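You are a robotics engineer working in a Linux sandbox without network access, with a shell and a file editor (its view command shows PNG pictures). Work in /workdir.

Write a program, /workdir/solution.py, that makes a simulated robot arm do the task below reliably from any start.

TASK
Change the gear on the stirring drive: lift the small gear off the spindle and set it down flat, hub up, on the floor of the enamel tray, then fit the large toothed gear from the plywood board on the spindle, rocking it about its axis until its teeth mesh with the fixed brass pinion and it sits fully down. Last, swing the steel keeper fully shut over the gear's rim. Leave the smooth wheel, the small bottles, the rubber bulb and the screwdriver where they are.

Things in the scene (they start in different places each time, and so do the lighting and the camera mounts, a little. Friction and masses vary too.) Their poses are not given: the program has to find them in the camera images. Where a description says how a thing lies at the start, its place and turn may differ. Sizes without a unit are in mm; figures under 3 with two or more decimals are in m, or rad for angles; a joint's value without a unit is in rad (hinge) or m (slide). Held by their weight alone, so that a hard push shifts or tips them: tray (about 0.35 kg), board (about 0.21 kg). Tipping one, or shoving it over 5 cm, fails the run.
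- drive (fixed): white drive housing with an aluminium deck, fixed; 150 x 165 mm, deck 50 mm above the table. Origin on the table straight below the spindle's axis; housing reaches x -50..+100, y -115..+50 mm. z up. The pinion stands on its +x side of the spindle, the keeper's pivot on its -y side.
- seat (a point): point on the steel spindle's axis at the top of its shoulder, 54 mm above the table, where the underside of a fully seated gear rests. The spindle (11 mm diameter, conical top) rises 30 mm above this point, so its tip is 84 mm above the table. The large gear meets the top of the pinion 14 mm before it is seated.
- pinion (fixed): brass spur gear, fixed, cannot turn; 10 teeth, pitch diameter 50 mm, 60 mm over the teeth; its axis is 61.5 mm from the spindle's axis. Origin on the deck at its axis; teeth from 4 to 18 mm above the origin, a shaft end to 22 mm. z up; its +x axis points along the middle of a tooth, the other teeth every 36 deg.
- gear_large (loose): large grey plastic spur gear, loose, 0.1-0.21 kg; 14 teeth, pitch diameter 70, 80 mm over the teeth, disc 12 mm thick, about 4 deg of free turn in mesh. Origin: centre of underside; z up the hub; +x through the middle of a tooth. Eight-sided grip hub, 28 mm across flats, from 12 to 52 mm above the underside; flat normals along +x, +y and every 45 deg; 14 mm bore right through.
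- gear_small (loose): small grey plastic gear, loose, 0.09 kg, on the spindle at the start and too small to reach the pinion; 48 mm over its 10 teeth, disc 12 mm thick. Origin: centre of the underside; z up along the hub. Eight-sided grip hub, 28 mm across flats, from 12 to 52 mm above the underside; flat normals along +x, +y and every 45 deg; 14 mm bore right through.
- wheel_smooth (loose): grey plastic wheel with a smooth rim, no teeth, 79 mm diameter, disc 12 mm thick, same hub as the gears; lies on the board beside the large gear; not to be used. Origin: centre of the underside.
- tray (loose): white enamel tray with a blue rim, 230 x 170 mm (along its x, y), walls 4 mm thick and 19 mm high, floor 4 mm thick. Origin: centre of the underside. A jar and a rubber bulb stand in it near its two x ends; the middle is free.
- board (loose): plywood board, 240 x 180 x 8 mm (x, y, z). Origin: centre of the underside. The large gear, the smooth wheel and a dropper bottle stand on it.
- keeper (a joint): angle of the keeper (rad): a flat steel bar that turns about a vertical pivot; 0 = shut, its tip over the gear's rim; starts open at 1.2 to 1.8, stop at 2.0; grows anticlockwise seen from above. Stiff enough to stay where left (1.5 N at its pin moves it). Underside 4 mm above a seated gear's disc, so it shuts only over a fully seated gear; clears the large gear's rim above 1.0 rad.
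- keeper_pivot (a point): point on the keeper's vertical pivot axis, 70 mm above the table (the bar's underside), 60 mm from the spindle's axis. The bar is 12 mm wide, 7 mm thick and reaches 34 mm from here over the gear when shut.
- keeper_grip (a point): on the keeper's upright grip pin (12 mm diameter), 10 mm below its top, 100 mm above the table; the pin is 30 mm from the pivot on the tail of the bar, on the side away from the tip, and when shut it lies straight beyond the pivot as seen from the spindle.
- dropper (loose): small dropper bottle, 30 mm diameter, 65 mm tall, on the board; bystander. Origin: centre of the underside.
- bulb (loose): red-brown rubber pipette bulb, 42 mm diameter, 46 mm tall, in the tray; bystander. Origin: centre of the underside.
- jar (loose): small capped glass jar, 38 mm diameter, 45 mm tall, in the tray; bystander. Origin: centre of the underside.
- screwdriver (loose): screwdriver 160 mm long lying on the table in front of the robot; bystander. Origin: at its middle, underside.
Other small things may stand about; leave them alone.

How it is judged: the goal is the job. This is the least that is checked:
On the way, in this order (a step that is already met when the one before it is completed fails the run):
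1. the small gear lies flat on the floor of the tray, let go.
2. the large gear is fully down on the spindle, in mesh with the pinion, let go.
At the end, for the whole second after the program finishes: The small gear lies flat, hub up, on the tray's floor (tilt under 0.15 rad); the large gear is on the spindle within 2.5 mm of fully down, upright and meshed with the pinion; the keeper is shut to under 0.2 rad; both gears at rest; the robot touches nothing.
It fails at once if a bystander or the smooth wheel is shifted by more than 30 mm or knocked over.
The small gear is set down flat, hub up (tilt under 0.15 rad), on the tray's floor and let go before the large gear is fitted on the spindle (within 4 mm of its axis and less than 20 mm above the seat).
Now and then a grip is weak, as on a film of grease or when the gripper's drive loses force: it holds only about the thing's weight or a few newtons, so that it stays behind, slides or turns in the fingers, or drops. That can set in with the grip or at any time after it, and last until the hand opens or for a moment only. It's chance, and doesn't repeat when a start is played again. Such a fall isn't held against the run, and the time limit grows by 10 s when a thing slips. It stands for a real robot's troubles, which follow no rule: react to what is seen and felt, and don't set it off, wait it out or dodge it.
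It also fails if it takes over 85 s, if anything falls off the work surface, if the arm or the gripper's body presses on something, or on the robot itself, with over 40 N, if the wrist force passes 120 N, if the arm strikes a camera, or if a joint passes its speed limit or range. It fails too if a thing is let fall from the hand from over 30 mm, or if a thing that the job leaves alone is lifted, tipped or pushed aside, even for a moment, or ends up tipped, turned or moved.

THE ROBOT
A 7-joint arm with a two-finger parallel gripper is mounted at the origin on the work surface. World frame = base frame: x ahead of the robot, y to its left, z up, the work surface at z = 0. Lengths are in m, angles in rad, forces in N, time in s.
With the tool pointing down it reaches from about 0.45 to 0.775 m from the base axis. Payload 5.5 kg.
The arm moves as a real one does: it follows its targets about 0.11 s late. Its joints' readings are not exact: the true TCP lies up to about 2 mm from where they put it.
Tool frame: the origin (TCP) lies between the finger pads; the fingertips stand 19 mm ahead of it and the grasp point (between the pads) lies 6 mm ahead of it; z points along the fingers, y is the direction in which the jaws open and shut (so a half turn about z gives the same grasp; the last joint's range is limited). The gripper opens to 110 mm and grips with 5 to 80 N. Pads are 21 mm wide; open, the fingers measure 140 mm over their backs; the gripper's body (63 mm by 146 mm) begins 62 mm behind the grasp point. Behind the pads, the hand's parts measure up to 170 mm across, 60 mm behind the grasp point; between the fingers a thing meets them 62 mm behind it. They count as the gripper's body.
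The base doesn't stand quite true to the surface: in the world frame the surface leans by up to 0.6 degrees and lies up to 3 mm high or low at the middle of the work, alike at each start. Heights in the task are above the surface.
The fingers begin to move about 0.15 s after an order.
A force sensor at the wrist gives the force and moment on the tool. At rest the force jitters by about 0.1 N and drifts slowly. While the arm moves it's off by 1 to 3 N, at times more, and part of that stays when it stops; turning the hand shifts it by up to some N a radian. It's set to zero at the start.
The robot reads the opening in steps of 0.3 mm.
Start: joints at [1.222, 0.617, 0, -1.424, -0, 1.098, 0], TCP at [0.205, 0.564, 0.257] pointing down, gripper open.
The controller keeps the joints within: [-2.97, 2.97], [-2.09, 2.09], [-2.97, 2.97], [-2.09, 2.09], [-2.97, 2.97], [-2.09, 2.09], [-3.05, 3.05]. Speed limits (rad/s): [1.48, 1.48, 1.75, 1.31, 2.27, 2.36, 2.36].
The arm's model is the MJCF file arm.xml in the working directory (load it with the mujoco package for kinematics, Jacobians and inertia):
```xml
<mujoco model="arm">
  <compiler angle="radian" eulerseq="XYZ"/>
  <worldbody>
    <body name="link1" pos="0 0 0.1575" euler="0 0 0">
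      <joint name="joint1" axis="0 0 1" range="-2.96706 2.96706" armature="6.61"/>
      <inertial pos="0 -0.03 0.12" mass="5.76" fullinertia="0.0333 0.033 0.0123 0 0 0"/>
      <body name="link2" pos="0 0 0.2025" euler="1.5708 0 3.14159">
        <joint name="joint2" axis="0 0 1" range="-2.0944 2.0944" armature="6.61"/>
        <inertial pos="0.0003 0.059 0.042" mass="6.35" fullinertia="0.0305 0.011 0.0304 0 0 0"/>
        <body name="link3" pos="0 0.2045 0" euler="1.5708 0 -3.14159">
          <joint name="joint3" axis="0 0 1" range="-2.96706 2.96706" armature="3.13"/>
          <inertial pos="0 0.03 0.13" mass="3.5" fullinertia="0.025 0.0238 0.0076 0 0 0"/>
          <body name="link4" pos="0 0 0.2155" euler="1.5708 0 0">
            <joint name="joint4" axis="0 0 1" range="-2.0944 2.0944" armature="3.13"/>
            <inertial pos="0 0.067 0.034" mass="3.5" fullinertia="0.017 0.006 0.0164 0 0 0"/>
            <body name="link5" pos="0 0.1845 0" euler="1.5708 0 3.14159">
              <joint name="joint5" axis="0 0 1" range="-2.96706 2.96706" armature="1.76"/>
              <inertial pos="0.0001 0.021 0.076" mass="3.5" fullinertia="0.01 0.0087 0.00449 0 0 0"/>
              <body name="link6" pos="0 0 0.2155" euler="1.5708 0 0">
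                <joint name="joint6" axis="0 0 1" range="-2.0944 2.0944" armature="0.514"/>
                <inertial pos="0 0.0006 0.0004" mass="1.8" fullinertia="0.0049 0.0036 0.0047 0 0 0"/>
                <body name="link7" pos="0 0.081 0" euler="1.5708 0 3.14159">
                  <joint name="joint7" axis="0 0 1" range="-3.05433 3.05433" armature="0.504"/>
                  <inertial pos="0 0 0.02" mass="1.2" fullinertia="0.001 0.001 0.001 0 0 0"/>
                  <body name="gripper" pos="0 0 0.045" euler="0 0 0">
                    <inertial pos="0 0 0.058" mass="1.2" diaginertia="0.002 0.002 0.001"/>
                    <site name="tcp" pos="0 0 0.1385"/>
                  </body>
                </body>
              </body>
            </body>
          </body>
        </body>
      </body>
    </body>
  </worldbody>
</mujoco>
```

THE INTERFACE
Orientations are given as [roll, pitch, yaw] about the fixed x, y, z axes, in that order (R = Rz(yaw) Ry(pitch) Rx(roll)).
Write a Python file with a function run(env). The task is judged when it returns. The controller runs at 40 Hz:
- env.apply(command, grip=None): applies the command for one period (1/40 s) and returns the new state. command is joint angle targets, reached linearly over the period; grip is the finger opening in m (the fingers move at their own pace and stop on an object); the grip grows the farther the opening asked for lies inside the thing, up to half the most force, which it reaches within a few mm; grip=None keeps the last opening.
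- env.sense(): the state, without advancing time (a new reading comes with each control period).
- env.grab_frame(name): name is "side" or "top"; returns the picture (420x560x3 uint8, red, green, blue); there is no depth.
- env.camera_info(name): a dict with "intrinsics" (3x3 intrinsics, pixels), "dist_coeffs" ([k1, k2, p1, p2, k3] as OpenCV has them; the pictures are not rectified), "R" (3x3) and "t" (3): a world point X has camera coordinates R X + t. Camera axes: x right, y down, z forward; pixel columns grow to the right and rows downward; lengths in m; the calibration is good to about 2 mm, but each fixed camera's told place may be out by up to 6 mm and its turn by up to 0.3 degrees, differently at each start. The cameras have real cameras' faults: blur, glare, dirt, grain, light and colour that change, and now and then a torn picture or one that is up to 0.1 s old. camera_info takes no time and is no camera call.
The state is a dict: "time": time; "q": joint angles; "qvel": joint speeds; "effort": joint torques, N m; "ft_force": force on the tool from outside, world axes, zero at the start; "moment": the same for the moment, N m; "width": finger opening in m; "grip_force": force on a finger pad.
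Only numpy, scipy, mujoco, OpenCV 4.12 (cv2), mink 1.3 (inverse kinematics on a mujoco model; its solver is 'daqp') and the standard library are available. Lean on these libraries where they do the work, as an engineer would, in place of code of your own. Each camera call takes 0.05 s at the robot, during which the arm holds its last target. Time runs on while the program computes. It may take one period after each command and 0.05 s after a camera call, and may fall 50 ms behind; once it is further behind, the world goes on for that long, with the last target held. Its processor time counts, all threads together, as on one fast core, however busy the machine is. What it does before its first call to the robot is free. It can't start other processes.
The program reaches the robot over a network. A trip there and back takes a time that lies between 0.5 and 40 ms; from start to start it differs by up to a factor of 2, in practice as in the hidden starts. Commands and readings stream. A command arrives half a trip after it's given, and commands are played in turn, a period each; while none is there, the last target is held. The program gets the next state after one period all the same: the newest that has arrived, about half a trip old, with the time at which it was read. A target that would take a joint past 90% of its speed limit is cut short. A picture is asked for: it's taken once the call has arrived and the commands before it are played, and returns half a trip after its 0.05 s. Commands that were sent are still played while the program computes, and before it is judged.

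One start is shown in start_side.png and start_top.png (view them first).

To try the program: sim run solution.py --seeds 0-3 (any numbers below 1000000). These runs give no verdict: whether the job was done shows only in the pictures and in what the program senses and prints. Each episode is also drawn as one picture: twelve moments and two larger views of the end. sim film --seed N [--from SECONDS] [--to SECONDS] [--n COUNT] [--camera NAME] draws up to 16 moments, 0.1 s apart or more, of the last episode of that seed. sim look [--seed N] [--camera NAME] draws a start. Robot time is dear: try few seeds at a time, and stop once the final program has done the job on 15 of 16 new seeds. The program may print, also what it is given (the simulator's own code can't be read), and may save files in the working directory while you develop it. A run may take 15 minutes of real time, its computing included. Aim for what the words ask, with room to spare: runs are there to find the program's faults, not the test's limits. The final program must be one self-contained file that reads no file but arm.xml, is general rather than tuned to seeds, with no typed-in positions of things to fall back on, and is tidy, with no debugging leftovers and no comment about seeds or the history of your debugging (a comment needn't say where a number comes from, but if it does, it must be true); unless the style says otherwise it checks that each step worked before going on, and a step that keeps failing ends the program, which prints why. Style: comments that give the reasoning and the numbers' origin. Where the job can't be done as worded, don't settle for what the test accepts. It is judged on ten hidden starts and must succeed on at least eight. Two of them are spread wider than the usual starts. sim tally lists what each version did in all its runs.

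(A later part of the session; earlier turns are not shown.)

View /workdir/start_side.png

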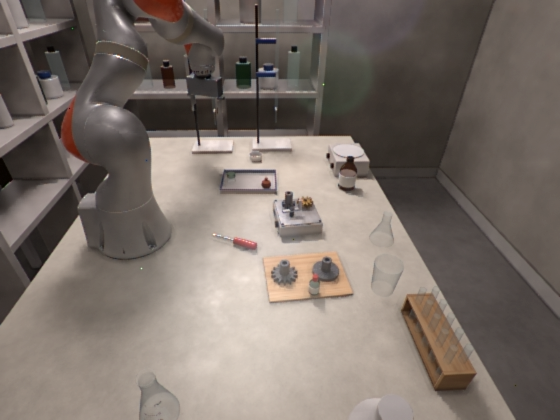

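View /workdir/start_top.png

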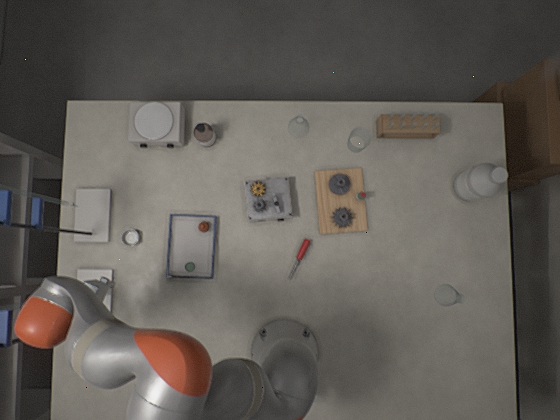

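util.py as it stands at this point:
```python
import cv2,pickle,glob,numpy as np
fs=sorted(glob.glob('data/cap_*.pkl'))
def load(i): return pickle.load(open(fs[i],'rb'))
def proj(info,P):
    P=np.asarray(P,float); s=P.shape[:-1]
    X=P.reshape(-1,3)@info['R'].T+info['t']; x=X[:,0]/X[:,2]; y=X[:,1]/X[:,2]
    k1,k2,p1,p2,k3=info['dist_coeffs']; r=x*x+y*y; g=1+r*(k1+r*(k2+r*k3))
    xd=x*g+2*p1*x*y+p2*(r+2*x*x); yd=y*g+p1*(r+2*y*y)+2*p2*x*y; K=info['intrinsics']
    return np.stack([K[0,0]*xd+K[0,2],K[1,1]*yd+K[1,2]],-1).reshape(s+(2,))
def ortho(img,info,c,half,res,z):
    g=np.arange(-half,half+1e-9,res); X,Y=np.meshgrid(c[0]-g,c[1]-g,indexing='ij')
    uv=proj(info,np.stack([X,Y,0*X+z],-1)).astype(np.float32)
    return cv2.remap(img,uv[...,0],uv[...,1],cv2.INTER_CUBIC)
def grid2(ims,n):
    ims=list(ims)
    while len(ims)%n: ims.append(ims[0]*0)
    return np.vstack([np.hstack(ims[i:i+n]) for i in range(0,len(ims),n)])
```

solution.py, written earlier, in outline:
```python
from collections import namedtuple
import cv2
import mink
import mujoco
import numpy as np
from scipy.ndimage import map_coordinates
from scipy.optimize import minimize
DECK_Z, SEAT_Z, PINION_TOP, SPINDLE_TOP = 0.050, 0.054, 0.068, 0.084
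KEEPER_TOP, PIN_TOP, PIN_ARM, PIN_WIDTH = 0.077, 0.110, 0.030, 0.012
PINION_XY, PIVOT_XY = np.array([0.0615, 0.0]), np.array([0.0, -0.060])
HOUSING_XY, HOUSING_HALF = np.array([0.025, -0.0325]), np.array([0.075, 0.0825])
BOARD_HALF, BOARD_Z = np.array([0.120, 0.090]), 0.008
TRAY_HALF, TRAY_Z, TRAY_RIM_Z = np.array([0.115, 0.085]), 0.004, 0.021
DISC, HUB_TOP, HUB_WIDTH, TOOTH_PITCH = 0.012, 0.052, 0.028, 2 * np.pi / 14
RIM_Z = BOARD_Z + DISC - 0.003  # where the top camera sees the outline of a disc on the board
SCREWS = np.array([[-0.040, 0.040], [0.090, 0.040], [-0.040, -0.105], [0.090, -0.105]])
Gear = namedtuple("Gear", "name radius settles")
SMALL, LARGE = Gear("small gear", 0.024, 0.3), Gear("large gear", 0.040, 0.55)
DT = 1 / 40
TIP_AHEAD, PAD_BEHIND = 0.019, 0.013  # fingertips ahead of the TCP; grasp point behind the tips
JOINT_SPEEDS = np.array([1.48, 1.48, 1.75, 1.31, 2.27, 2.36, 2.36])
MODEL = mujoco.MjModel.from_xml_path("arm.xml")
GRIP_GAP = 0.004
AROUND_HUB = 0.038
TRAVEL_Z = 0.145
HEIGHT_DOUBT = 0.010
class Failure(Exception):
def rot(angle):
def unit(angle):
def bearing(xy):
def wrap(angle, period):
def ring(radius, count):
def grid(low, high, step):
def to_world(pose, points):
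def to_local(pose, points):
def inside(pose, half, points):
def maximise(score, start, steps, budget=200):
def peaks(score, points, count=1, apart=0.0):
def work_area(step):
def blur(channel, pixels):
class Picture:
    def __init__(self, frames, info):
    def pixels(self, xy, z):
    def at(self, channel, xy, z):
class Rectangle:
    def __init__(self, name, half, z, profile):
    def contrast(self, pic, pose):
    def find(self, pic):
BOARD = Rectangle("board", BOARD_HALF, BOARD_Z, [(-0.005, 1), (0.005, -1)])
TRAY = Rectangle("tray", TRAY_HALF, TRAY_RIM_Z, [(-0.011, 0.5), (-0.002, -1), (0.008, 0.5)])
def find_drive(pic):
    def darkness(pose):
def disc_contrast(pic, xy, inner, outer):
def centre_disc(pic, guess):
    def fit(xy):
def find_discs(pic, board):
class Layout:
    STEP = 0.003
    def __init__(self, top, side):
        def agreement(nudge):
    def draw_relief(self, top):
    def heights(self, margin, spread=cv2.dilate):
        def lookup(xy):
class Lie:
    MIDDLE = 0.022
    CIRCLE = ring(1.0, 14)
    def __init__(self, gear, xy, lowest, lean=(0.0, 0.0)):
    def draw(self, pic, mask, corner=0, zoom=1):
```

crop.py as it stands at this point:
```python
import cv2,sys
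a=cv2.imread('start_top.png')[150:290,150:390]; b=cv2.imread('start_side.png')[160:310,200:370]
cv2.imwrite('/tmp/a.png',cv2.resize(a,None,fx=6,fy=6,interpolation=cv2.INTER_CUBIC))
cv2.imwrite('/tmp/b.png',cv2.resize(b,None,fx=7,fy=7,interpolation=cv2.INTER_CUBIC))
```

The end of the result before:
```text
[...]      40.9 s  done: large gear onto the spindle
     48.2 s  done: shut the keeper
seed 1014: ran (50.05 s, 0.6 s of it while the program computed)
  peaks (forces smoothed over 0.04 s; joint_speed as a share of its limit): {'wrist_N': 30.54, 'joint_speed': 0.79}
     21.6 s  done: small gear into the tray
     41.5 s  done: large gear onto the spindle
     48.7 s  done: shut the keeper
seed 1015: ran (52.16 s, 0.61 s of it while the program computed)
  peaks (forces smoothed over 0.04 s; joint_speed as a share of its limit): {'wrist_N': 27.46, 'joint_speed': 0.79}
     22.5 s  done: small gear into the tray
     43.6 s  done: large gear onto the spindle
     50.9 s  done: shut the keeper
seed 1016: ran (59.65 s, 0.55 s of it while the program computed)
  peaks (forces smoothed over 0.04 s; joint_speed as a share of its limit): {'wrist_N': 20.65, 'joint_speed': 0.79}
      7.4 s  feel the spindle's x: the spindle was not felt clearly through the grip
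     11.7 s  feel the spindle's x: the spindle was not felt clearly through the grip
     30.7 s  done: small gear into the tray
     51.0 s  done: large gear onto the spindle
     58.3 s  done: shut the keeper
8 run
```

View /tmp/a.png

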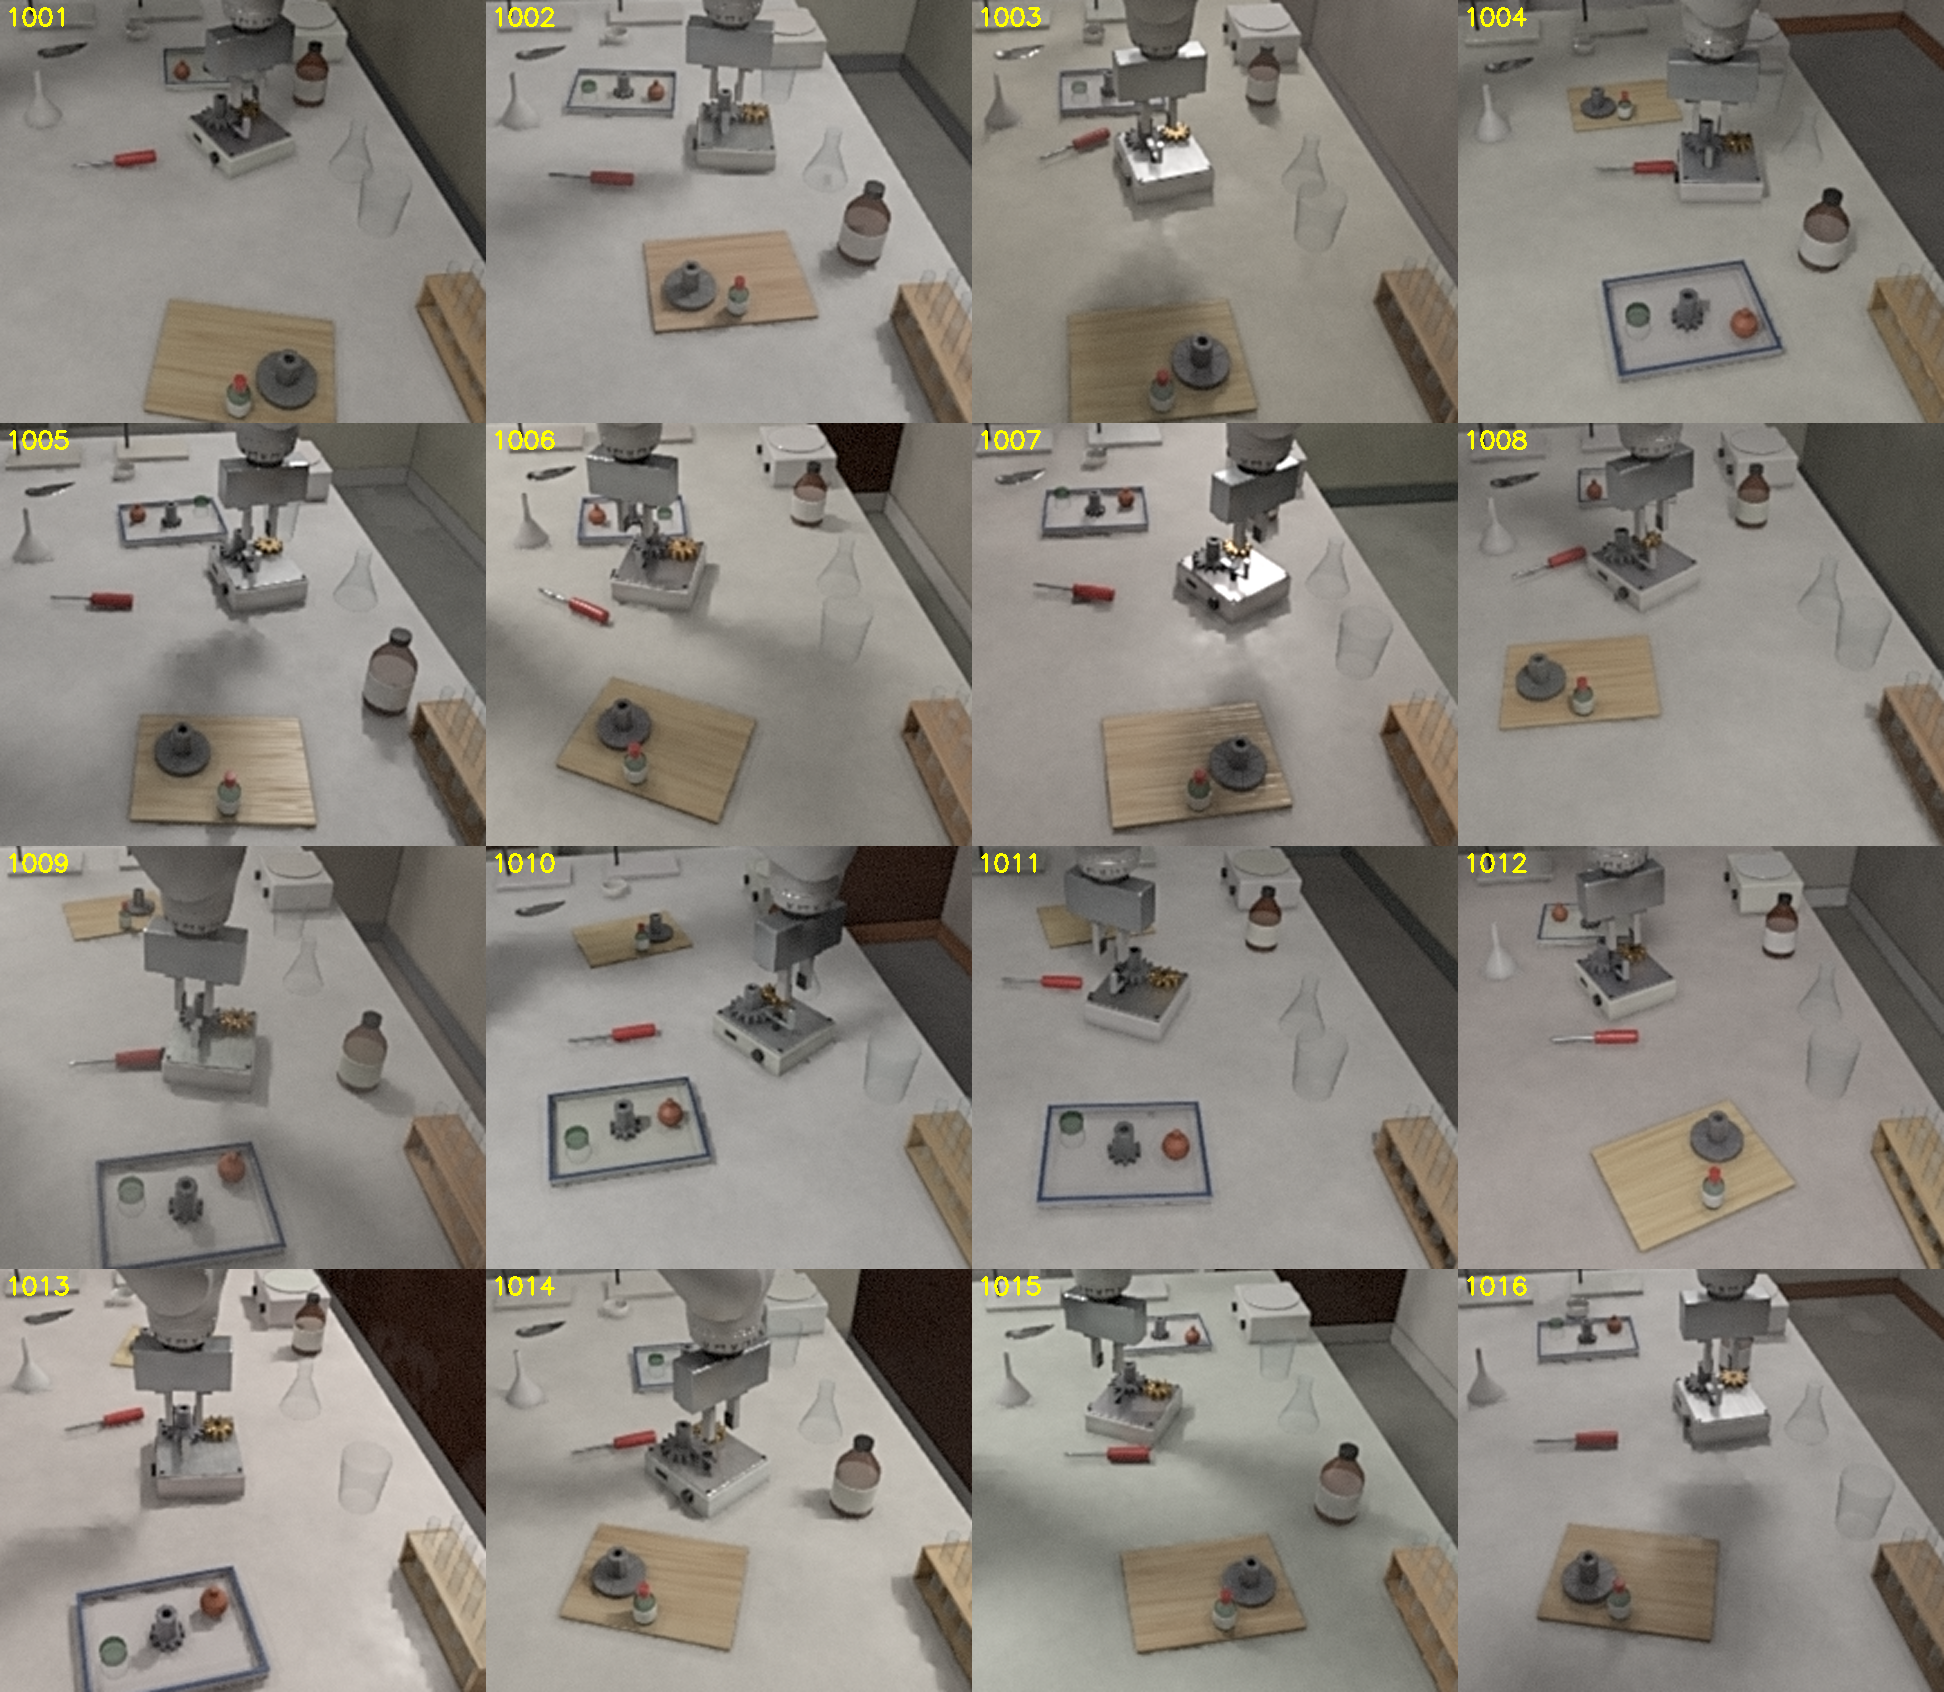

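```bash
cd /workdir; python - <<'E'
import cv2,glob,numpy as np
from util import grid2
A=[]
for s in range(1001,1017):
    im=cv2.imread(sorted(glob.glob(f'pics/film_*_{s}.png'))[-1]); c=im[675+140:675+330,120:490]
    A.append(cv2.putText(cv2.resize(c,None,fx=1.3,fy=1.3,interpolation=2),str(s),(5,25),0,.8,(0,255,255),2))
cv2.imwrite('/tmp/a.png',grid2(A,4))
E
sim tally solution.py; mkdir -p dev; for f in *.py *.sh; do [ $f = solution.py ] || mv $f dev/; done; mv data dev/; rm -rf __pycache__; ls; grep -n 'open(\|import\|from_xml' solution.py | grep -v 'arm.open\|self.open\|def open'
```

View /tmp/a.png

```text
versions 1-6: 37 runs
version 7, dev.py: 2 runs, on seeds 1,16; peak wrist force 28 N, highest fall 0 mm, largest shift of a thing to be left alone 0 mm
version 8, drop.py: 4 runs, on seeds 20-23; peak wrist force 33 N, highest fall 99 mm, largest shift of a thing to be left alone 6 mm
version 9, drop.py: 4 runs, on seeds 22-25; peak wrist force 37 N, highest fall 102 mm, largest shift of a thing to be left alone 126 mm
version 10, drop.py: 4 runs, on seeds 26-29; peak wrist force 39 N, highest fall 110 mm, largest shift of a thing to be left alone 5 mm
version 11, dev.py: 4 runs, on seeds 30-33; peak wrist force 32 N, highest fall 0 mm, largest shift of a thing to be left alone 0 mm
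version 12, drop.py: 2 runs, on seeds 34-35; peak wrist force 45 N, highest fall 25 mm, largest shift of a thing to be left alone 0 mm
version 13, drop.py: 2 runs, on seeds 36-37; peak wrist force 33 N, highest fall 95 mm, largest shift of a thing to be left alone 0 mm
version 14, drop.py: 1 runs, on seeds 38; peak wrist force 64 N, highest fall 1 mm, largest shift of a thing to be left alone 0 mm
version 15, drop.py: 1 runs, on seeds 39; peak wrist force 22 N, highest fall 0 mm, largest shift of a thing to be left alone 0 mm
version 16, drop.py: 2 runs, on seeds 35,40; peak wrist force 41 N, highest fall 38 mm, largest shift of a thing to be left alone 0 mm
version 17, drop.py: 1 runs, on seeds 41; peak wrist force 25 N, highest fall 16 mm, largest shift of a thing to be left alone 0 mm
version 18, solution.py as it stands: 16 runs, on seeds 1001-1016; peak wrist force 42 N, highest fall 0 mm, largest shift of a thing to be left alone 0 mm
arm.xml
dev
pics
solution.py
start_side.png
start_top.png
11:from collections import namedtuple
13:import cv2
14:import mink
15:import mujoco
16:import numpy as np
17:from scipy.ndimage import map_coordinates
18:from scipy.optimize import minimize
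39:MODEL = mujoco.MjModel.from_xml_path("arm.xml")
```

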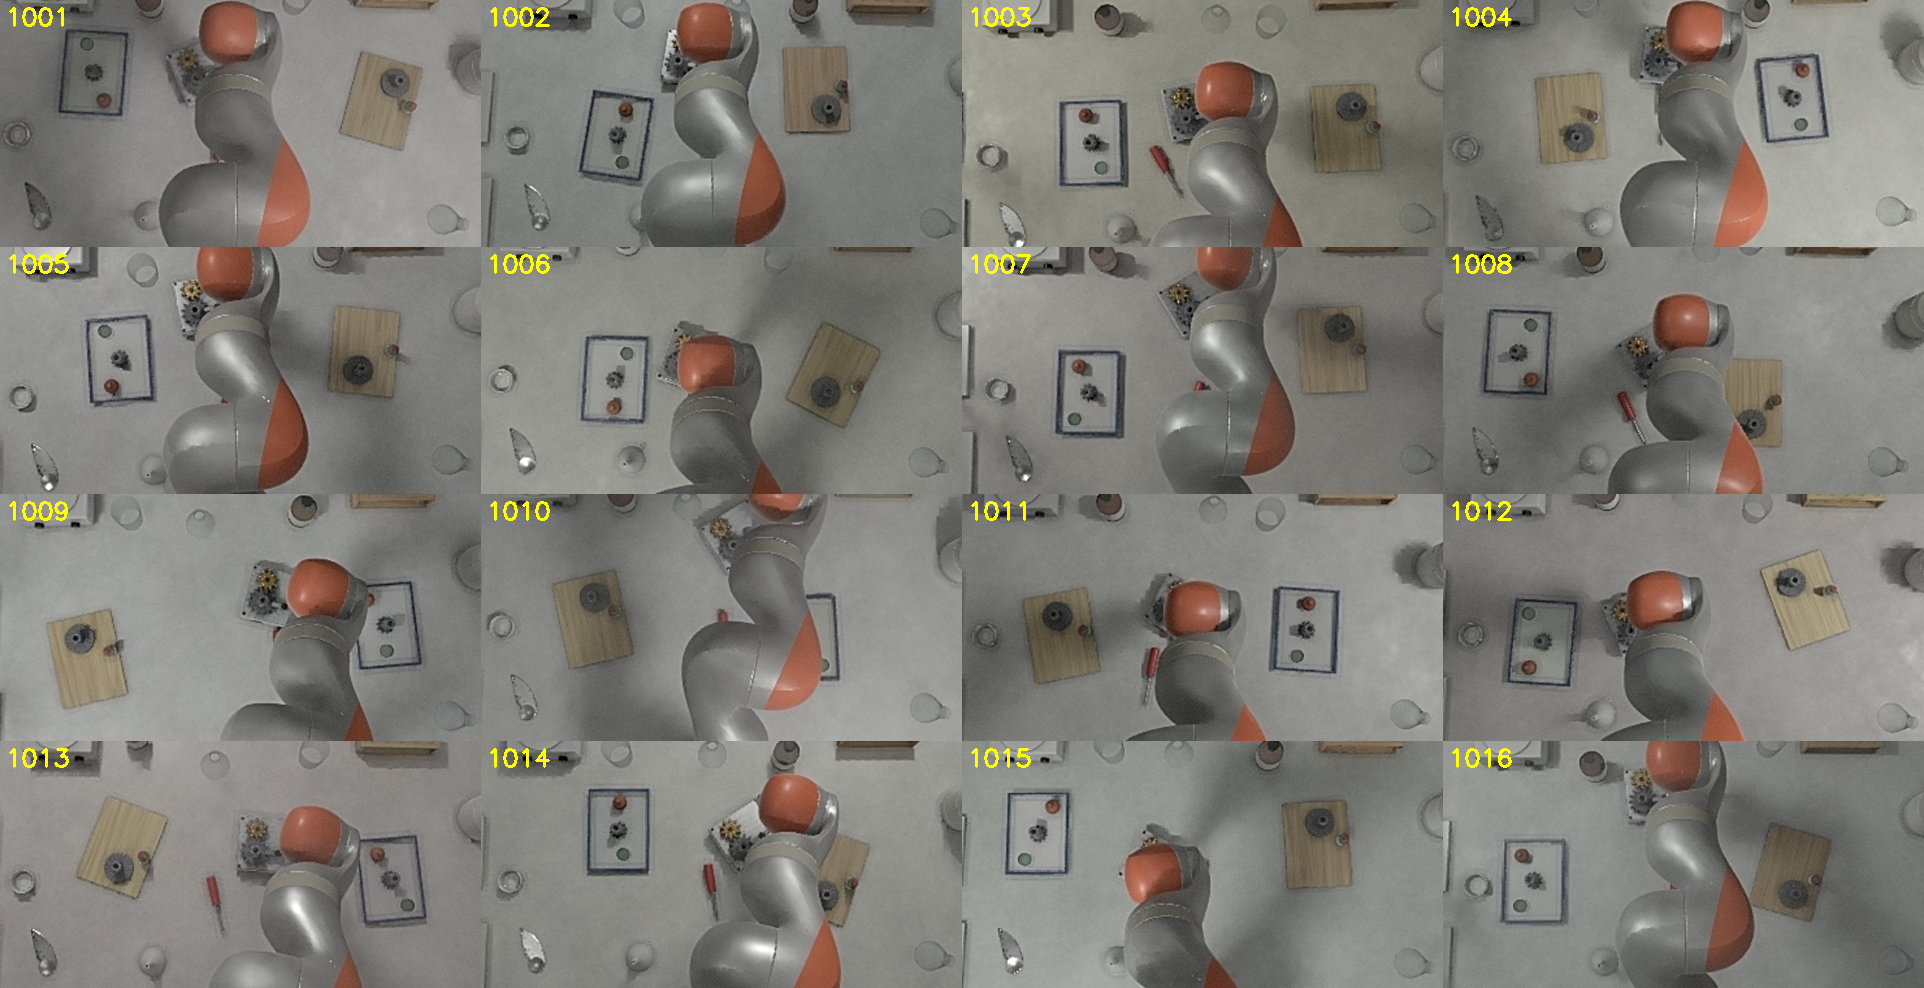

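```bash
cd /workdir; for s in 22 23 24 25; do ls pics/film_*_$s.png | tail -1; done; python - <<'E'
import cv2,glob,numpy as np,os
A=[]
for s in (22,23,24,25):
    im=cv2.imread(sorted(glob.glob(f'pics/film_*_{s}.png'),key=os.path.getmtime)[-1])
    A.append(np.hstack([cv2.resize(im[:225,:300],(600,450),interpolation=2),im[675:,600:],im[675:,:600]]))
cv2.imwrite('/tmp/a.png',np.vstack(A))
E
```

View /tmp/a.png

```text
pics/film_47_22.png
pics/film_47_23.png
pics/film_47_24.png
pics/film_47_25.png
```

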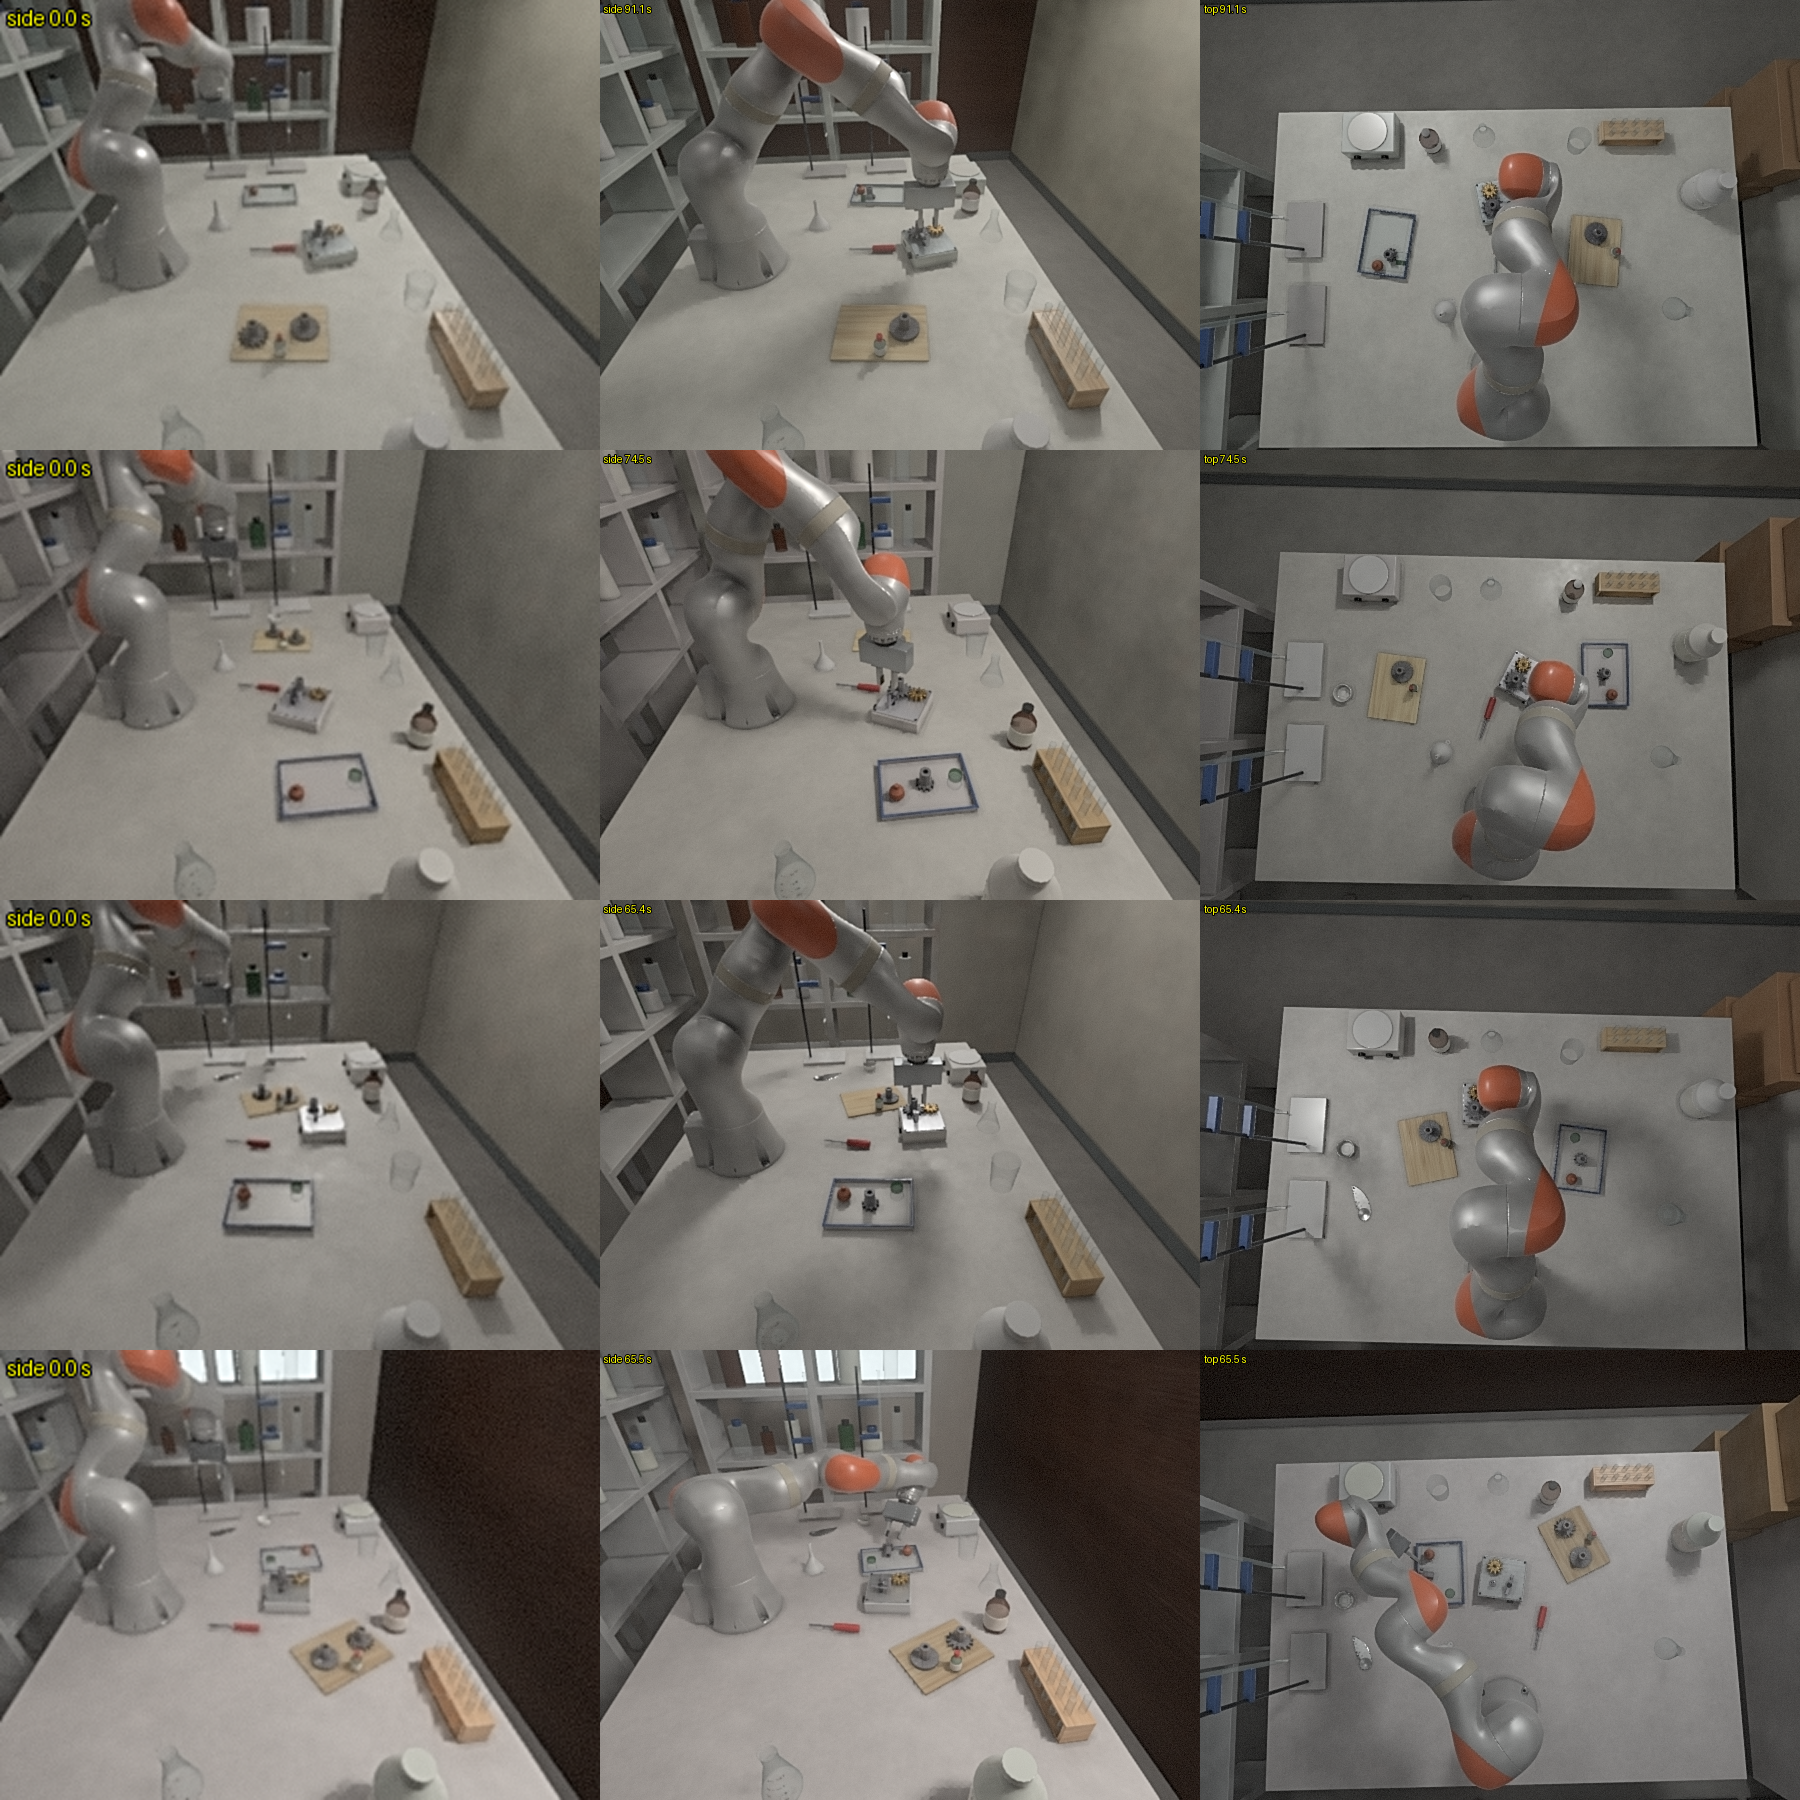

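```bash
cd /workdir; sim film --seed 22 --from 37 --to 49 --n 16 --camera side; python - <<'E'
import cv2,glob,os,numpy as np,sys,pickle
im=cv2.imread(sorted(glob.glob('pics/part*_22.png'),key=os.path.getmtime)[-1]); H,W=im.shape[:2]; print(H,W)
h,w=H//4,W//4
T=[cv2.resize(im[r*h+int(.2*h):r*h+int(.52*h),c*w+int(.33*w):c*w+int(.6*w)],(440,390),interpolation=2) for r in range(4) for c in range(4)]
cv2.imwrite('/tmp/a.png',np.vstack([np.hstack(T[i:i+4]) for i in range(0,16,4)]))
import solution as S
d=pickle.load(open('dev/data/run_191860.pkl','rb')); fr=[x[2] for x in d['frames']]
lay=S.Layout(S.Picture(fr[:6],d['info']['top']),S.Picture(fr[6:10],d['info']['side'])); print(lay.tray,lay.bystanders[1:3])
D=S.mujoco.MjData(S.MODEL); shift=np.array([.003,.0025])
for s in d['log'][::6]:
    if 35<s['time']<49.5:
        D.qpos[:]=s['q']; S.mujoco.mj_kinematics(S.MODEL,D); R=D.site_xmat[0].reshape(3,3); tip=D.site_xpos[0]+.019*R[:,2]
        P=S.hand_points(s['width'])@R.T+tip; dxy=np.maximum(np.linalg.norm(P[:,:2]-shift-lay.bystanders[2][0],axis=1)-.019,0); dz=np.maximum(P[:,2]-.045,0); g=np.hypot(dxy,dz); k=g.argmin()
        print('%.1f tip'%s['time'],np.round(tip*1e3),'gap to jar %.0f'%(g[k]*1e3),np.round(S.hand_points(s['width'])[k]*1e3),np.round(s['ft_force'],1),round(s['width']*1e3))
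E
```

View /tmp/a.png

```text
picture: /workdir/pics/part_5_22.png
900 1200
[ 0.40615295  0.42144253 -0.02933568] [(array([0.33574079, 0.44251689]), 0.021, 0.05), (array([0.47923886, 0.42329961]), 0.019, 0.049)]
35.1 tip [506. 381.  48.] gap to jar 13 [-10.  26.   0.] [-0.2 -0.7  0.6] 52
35.3 tip [506. 379.  45.] gap to jar 12 [-10.  26. -20.] [ 0.3 -0.3  0.5] 52
35.4 tip [506. 377.  42.] gap to jar 11 [-10.  26. -20.] [-0.3  0.   0.3] 52
35.6 tip [505. 376.  39.] gap to jar 10 [-10.  26. -20.] [-0.2 -0.1  0.9] 52
35.7 tip [505. 374.  37.] gap to jar 10 [-10.  26. -20.] [ 0.1 -0.4  0.8] 52
35.9 tip [505. 372.  34.] gap to jar 11 [-10.  26. -20.] [-0.  -0.2  0.3] 52
36.0 tip [504. 371.  31.] gap to jar 12 [-10.  26. -20.] [-0.1 -0.7  1.1] 52
36.2 tip [504. 369.  28.] gap to jar 12 [-10.  26. -40.] [ 0.  -0.4  0.9] 52
36.3 tip [504. 367.  25.] gap to jar 11 [-10.  26. -40.] [-0.4 -0.6  0.9] 52
36.5 tip [503. 365.  23.] gap to jar 10 [-10.  26. -40.] [ 0.3 -0.5  0.4] 52
36.6 tip [503. 364.  20.] gap to jar 10 [-10.  26. -40.] [-0.2 -0.5  0.8] 52
36.8 tip [503. 362.  17.] gap to jar 11 [-10.  26. -40.] [-0.3 -0.3  0.9] 52
36.9 tip [502. 360.  14.] gap to jar 12 [-10.  26. -40.] [-0.1 -0.5  0.8] 52
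37.1 tip [502. 359.  12.] gap to jar 12 [-32.  14. -73.] [-0.3 -0.2  0.9] 52
37.2 tip [502. 358.  10.] gap to jar 11 [-32.  14. -73.] [-0.2 -0.3  0.8] 52
37.4 tip [502. 357.   9.] gap to jar 9 [-32.  42. -73.] [-0.1 -0.2  0.8] 52
37.5 tip [502. 356.   7.] gap to jar 8 [-32.  42. -73.] [-0.1 -0.4  0.7] 52
37.7 tip [501. 355.   6.] gap to jar 6 [-32.  42. -73.] [-0.1 -0.6  1. ] 52
37.8 tip [501. 355.   5.] gap to jar 6 [-32.  42. -73.] [-0.7  2.1 10. ] 52
38.0 tip [501. 355.   5.] gap to jar 6 [-32.  14. -73.] [-1.1  0.4  4.3] 52
38.1 tip [501. 355.   7.] gap to jar 7 [-32.  42. -73.] [-0.3 -0.7  1.3] 52
38.3 tip [501. 355.   7.] gap to jar 8 [-32.  42. -73.] [-0.3 -0.5  0.7] 50
38.4 tip [501. 355.   7.] gap to jar 8 [-32.  42. -73.] [-0.2 -0.5  0.7] 43
38.6 tip [501. 355.   7.] gap to jar 8 [-32.  14. -73.] [-1.4  0.1  0.9] 35
38.7 tip [501. 355.   7.] gap to jar 8 [-32.  42. -73.] [0.8 0.5 0.2] 31
38.9 tip [501. 355.   7.] gap to jar 8 [-32.  42. -73.] [0.2 0.2 0.5] 31
39.0 tip [501. 355.   7.] gap to jar 8 [-32.  42. -73.] [ 0.4  0.1 -0.7] 31
39.2 tip [501. 355.  12.] gap to jar 13 [-32.  14. -73.] [ 0.6 -0.  -4.8] 31
39.3 tip [501. 355.  26.] gap to jar 20 [-10.  31. -40.] [ 0.4 -0.  -2.6] 31
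39.5 tip [501. 355.  32.] gap to jar 23 [-10.  31. -40.] [-0.5  0.1 -4.1] 31
39.6 tip [501. 355.  36.] gap to jar 26 [-10.  31. -40.] [-0.7  0.9 -5.8] 31
39.8 tip [501. 355.  49.] gap to jar 33 [-10.  31. -20.] [-0.1  1.2 -6.6] 32
39.9 tip [501. 355.  74.] gap to jar 45 [-10.  31.   0.] [-0.7  0.9 -5.7] 32
40.1 tip [501. 355. 107.] gap to jar 70 [-10.  31.   0.] [-0.9 -0.4 -2.5] 32
40.2 tip [501. 355. 140.] gap to jar 100 [-10.  29.   0.] [ 0.7 -1.4 -0.3] 29
40.4 tip [502. 355. 166.] gap to jar 126 [-10.  29.   0.] [-0.2 -0.5  1. ] 29
40.5 tip [502. 355. 180.] gap to jar 140 [-10.  29.   0.] [-0.1 -0.1  0.9] 29
40.7 tip [501. 355. 185.] gap to jar 144 [-10.  29.   0.] [-0.2 -0.5 -0.7] 29
40.8 tip [496. 356. 185.] gap to jar 145 [-10.  29.   0.] [ 2.2 -1.5 -0.2] 29
41.0 tip [470. 361. 185.] gap to jar 145 [-10. -14.   0.] [ 2.7 -0.6 -0.3] 29
41.1 tip [437. 378. 185.] gap to jar 142 [-10. -29.   0.] [-1.3 -2.5  0.2] 29
41.3 tip [417. 406. 185.] gap to jar 141 [-10. -29.   0.] [-2.3  0.2  0.5] 29
41.4 tip [410. 429. 185.] gap to jar 142 [  0. -29.   0.] [-0.   2.5  0.1] 29
41.6 tip [409. 434. 185.] gap to jar 142 [ 10. -29.   0.] [ 0.2  0.1 -0.6] 29
41.7 tip [409. 435. 185.] gap to jar 142 [ 10. -29.   0.] [ 0.1 -0.5 -0.5] 29
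41.9 tip [409. 435. 184.] gap to jar 141 [ 10. -29.   0.] [-0.1 -0.3 -0.2] 29
42.0 tip [409. 435. 181.] gap to jar 138 [ 10. -29.   0.] [ 0.1 -0.2 -0.3] 29
42.2 tip [409. 435. 178.] gap to jar 134 [ 10. -29.   0.] [-0.3  0.2 -0.7] 29
42.3 tip [409. 435. 172.] gap to jar 128 [ 10. -29.   0.] [0.5 0.2 0.4] 29
42.5 tip [409. 435. 165.] gap to jar 121 [ 10. -29.   0.] [-0.3 -0.1  0.4] 29
42.6 tip [409. 435. 157.] gap to jar 112 [ 10. -29.   0.] [-0.3 -0.3  0.3] 29
42.8 tip [409. 435. 148.] gap to jar 102 [ 10. -29.   0.] [-0.6  0.8 -1.1] 29
42.9 tip [408. 435. 138.] gap to jar 92 [ 10. -29.   0.] [-0.2 -0.4 -0.2] 29
43.1 tip [408. 435. 128.] gap to jar 81 [ 10. -29.   0.] [ 0.3  0.5 -1.3] 29
43.2 tip [408. 435. 117.] gap to jar 71 [ 10. -29.   0.] [-0.  -0.5 -1. ] 29
43.4 tip [408. 435. 108.] gap to jar 61 [ 10. -29.   0.] [-0.2  0.4  0.2] 29
43.5 tip [409. 435.  99.] gap to jar 53 [ 10. -29.   0.] [ 0.5  0.5 -0.9] 29
43.7 tip [409. 435.  92.] gap to jar 46 [ 10. -29.   0.] [ 0.5 -0.6 -0.6] 29
43.8 tip [409. 435.  86.] gap to jar 41 [ 10. -29.   0.] [-0.3 -0.7 -0.9] 29
44.0 tip [409. 435.  82.] gap to jar 38 [ 10. -29.   0.] [ 0.1 -0.  -2.1] 29
44.1 tip [409. 435.  79.] gap to jar 36 [ 10. -29.   0.] [ 0.4  0.1 -1.4] 29
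44.3 tip [409. 435.  78.] gap to jar 35 [ 10. -29.   0.] [-0.3  0.2 -1.1] 29
44.4 tip [409. 435.  78.] gap to jar 35 [ 10. -29.   0.] [-0.2  0.2 -1. ] 29
44.6 tip [409. 435.  78.] gap to jar 35 [ 10. -29.   0.] [-0.   0.1 -0.8] 29
44.7 tip [409. 435.  77.] gap to jar 34 [ 10. -29.   0.] [ 0.2  0.  -0.4] 29
44.9 tip [409. 435.  75.] gap to jar 32 [ 10. -29.   0.] [-0.3  0.2 -0.6] 29
45.0 tip [409. 435.  71.] gap to jar 30 [ 10. -29.   0.] [-0.3  0.6 -0.6] 29
45.2 tip [409. 435.  68.] gap to jar 29 [ 10. -29.   0.] [-0.   0.7 -0.3] 29
45.3 tip [409. 435.  65.] gap to jar 27 [ 10. -29.   0.] [-0.2  1.2 -0.3] 29
45.5 tip [409. 435.  61.] gap to jar 26 [ 10. -29.   0.] [ 0.  -0.1 -1.1] 29
45.6 tip [409. 435.  58.] gap to jar 25 [ 10. -29.   0.] [-0.2  0.4 -0.9] 29
45.8 tip [409. 435.  55.] gap to jar 25 [ 10. -29.   0.] [-0.1  0.5 -0.9] 29
45.9 tip [409. 435.  52.] gap to jar 25 [ 10. -29.   0.] [ 0.1  0.7 -0.7] 29
46.1 tip [409. 435.  48.] gap to jar 25 [ 10. -29.   0.] [-0.  -0.  -0.6] 29
46.2 tip [409. 435.  45.] gap to jar 25 [ 10. -29.   0.] [ 0.3  0.8 -0.9] 29
46.4 tip [409. 435.  43.] gap to jar 25 [ 10. -29.   0.] [ 0.3  0.7 -0.6] 29
46.5 tip [409. 435.  41.] gap to jar 25 [ 10. -29.   0.] [-0.1 -1.1  8.4] 29
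46.7 tip [409. 435.  42.] gap to jar 25 [ 10. -29.   0.] [-0.4 -0.5  2.7] 29
46.8 tip [409. 435.  42.] gap to jar 21 [ 10. -33.   0.] [-0.   0.2 -0. ] 36
47.0 tip [409. 435.  42.] gap to jar 15 [ 10. -40.   0.] [-0.1  0.3  0. ] 49
47.1 tip [409. 432.  43.] gap to jar 14 [ 10. -40.   0.] [-0.5  2.7 -1.2] 50
47.3 tip [410. 415.  56.] gap to jar 17 [ 10. -40.   0.] [ 0.6  0.1 -0.2] 50
47.4 tip [410. 397.  68.] gap to jar 31 [ 10. -40.   0.] [ 0.  -0.9  1.7] 50
47.6 tip [410. 394.  70.] gap to jar 35 [ 10. -40.   0.] [ 0.2 -0.  -0.1] 50
47.7 tip [410. 393.  71.] gap to jar 35 [ 10. -40.   0.] [ 0.1  0.1 -0.1] 50
47.9 tip [410. 393.  72.] gap to jar 36 [ 10. -40.   0.] [ 0.   0.5 -0.7] 50
48.0 tip [410. 393.  74.] gap to jar 37 [ 10. -40.   0.] [ 0.9 -0.  -0.5] 50
48.2 tip [410. 393.  77.] gap to jar 39 [ 10. -40.   0.] [-0.  -0.3 -0.9] 50
48.3 tip [410. 393.  82.] gap to jar 43 [ 10. -40.   0.] [ 0.2  0.1 -1. ] 50
48.5 tip [409. 393.  87.] gap to jar 47 [ 10. -40.   0.] [ 0.2 -0.   0.2] 50
48.6 tip [409. 393.  94.] gap to jar 53 [ 10. -40.   0.] [-0.2 -0.1  0.1] 50
48.8 tip [409. 394. 101.] gap to jar 60 [ 10. -40.   0.] [0.4 0.7 0.1] 50
48.9 tip [409. 394. 108.] gap to jar 67 [ 10. -40.   0.] [-0.8 -0.5  0.6] 50
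49.1 tip [409. 394. 116.] gap to jar 75 [ 10. -40.   0.] [ 1.5  0.4 -0. ] 50
49.2 tip [409. 394. 123.] gap to jar 82 [ 10. -40.   0.] [-0.4 -0.  -0.1] 50
49.4 tip [409. 394. 129.] gap to jar 88 [  0. -40.   0.] [-0.6 -0.1 -0.6] 50
```

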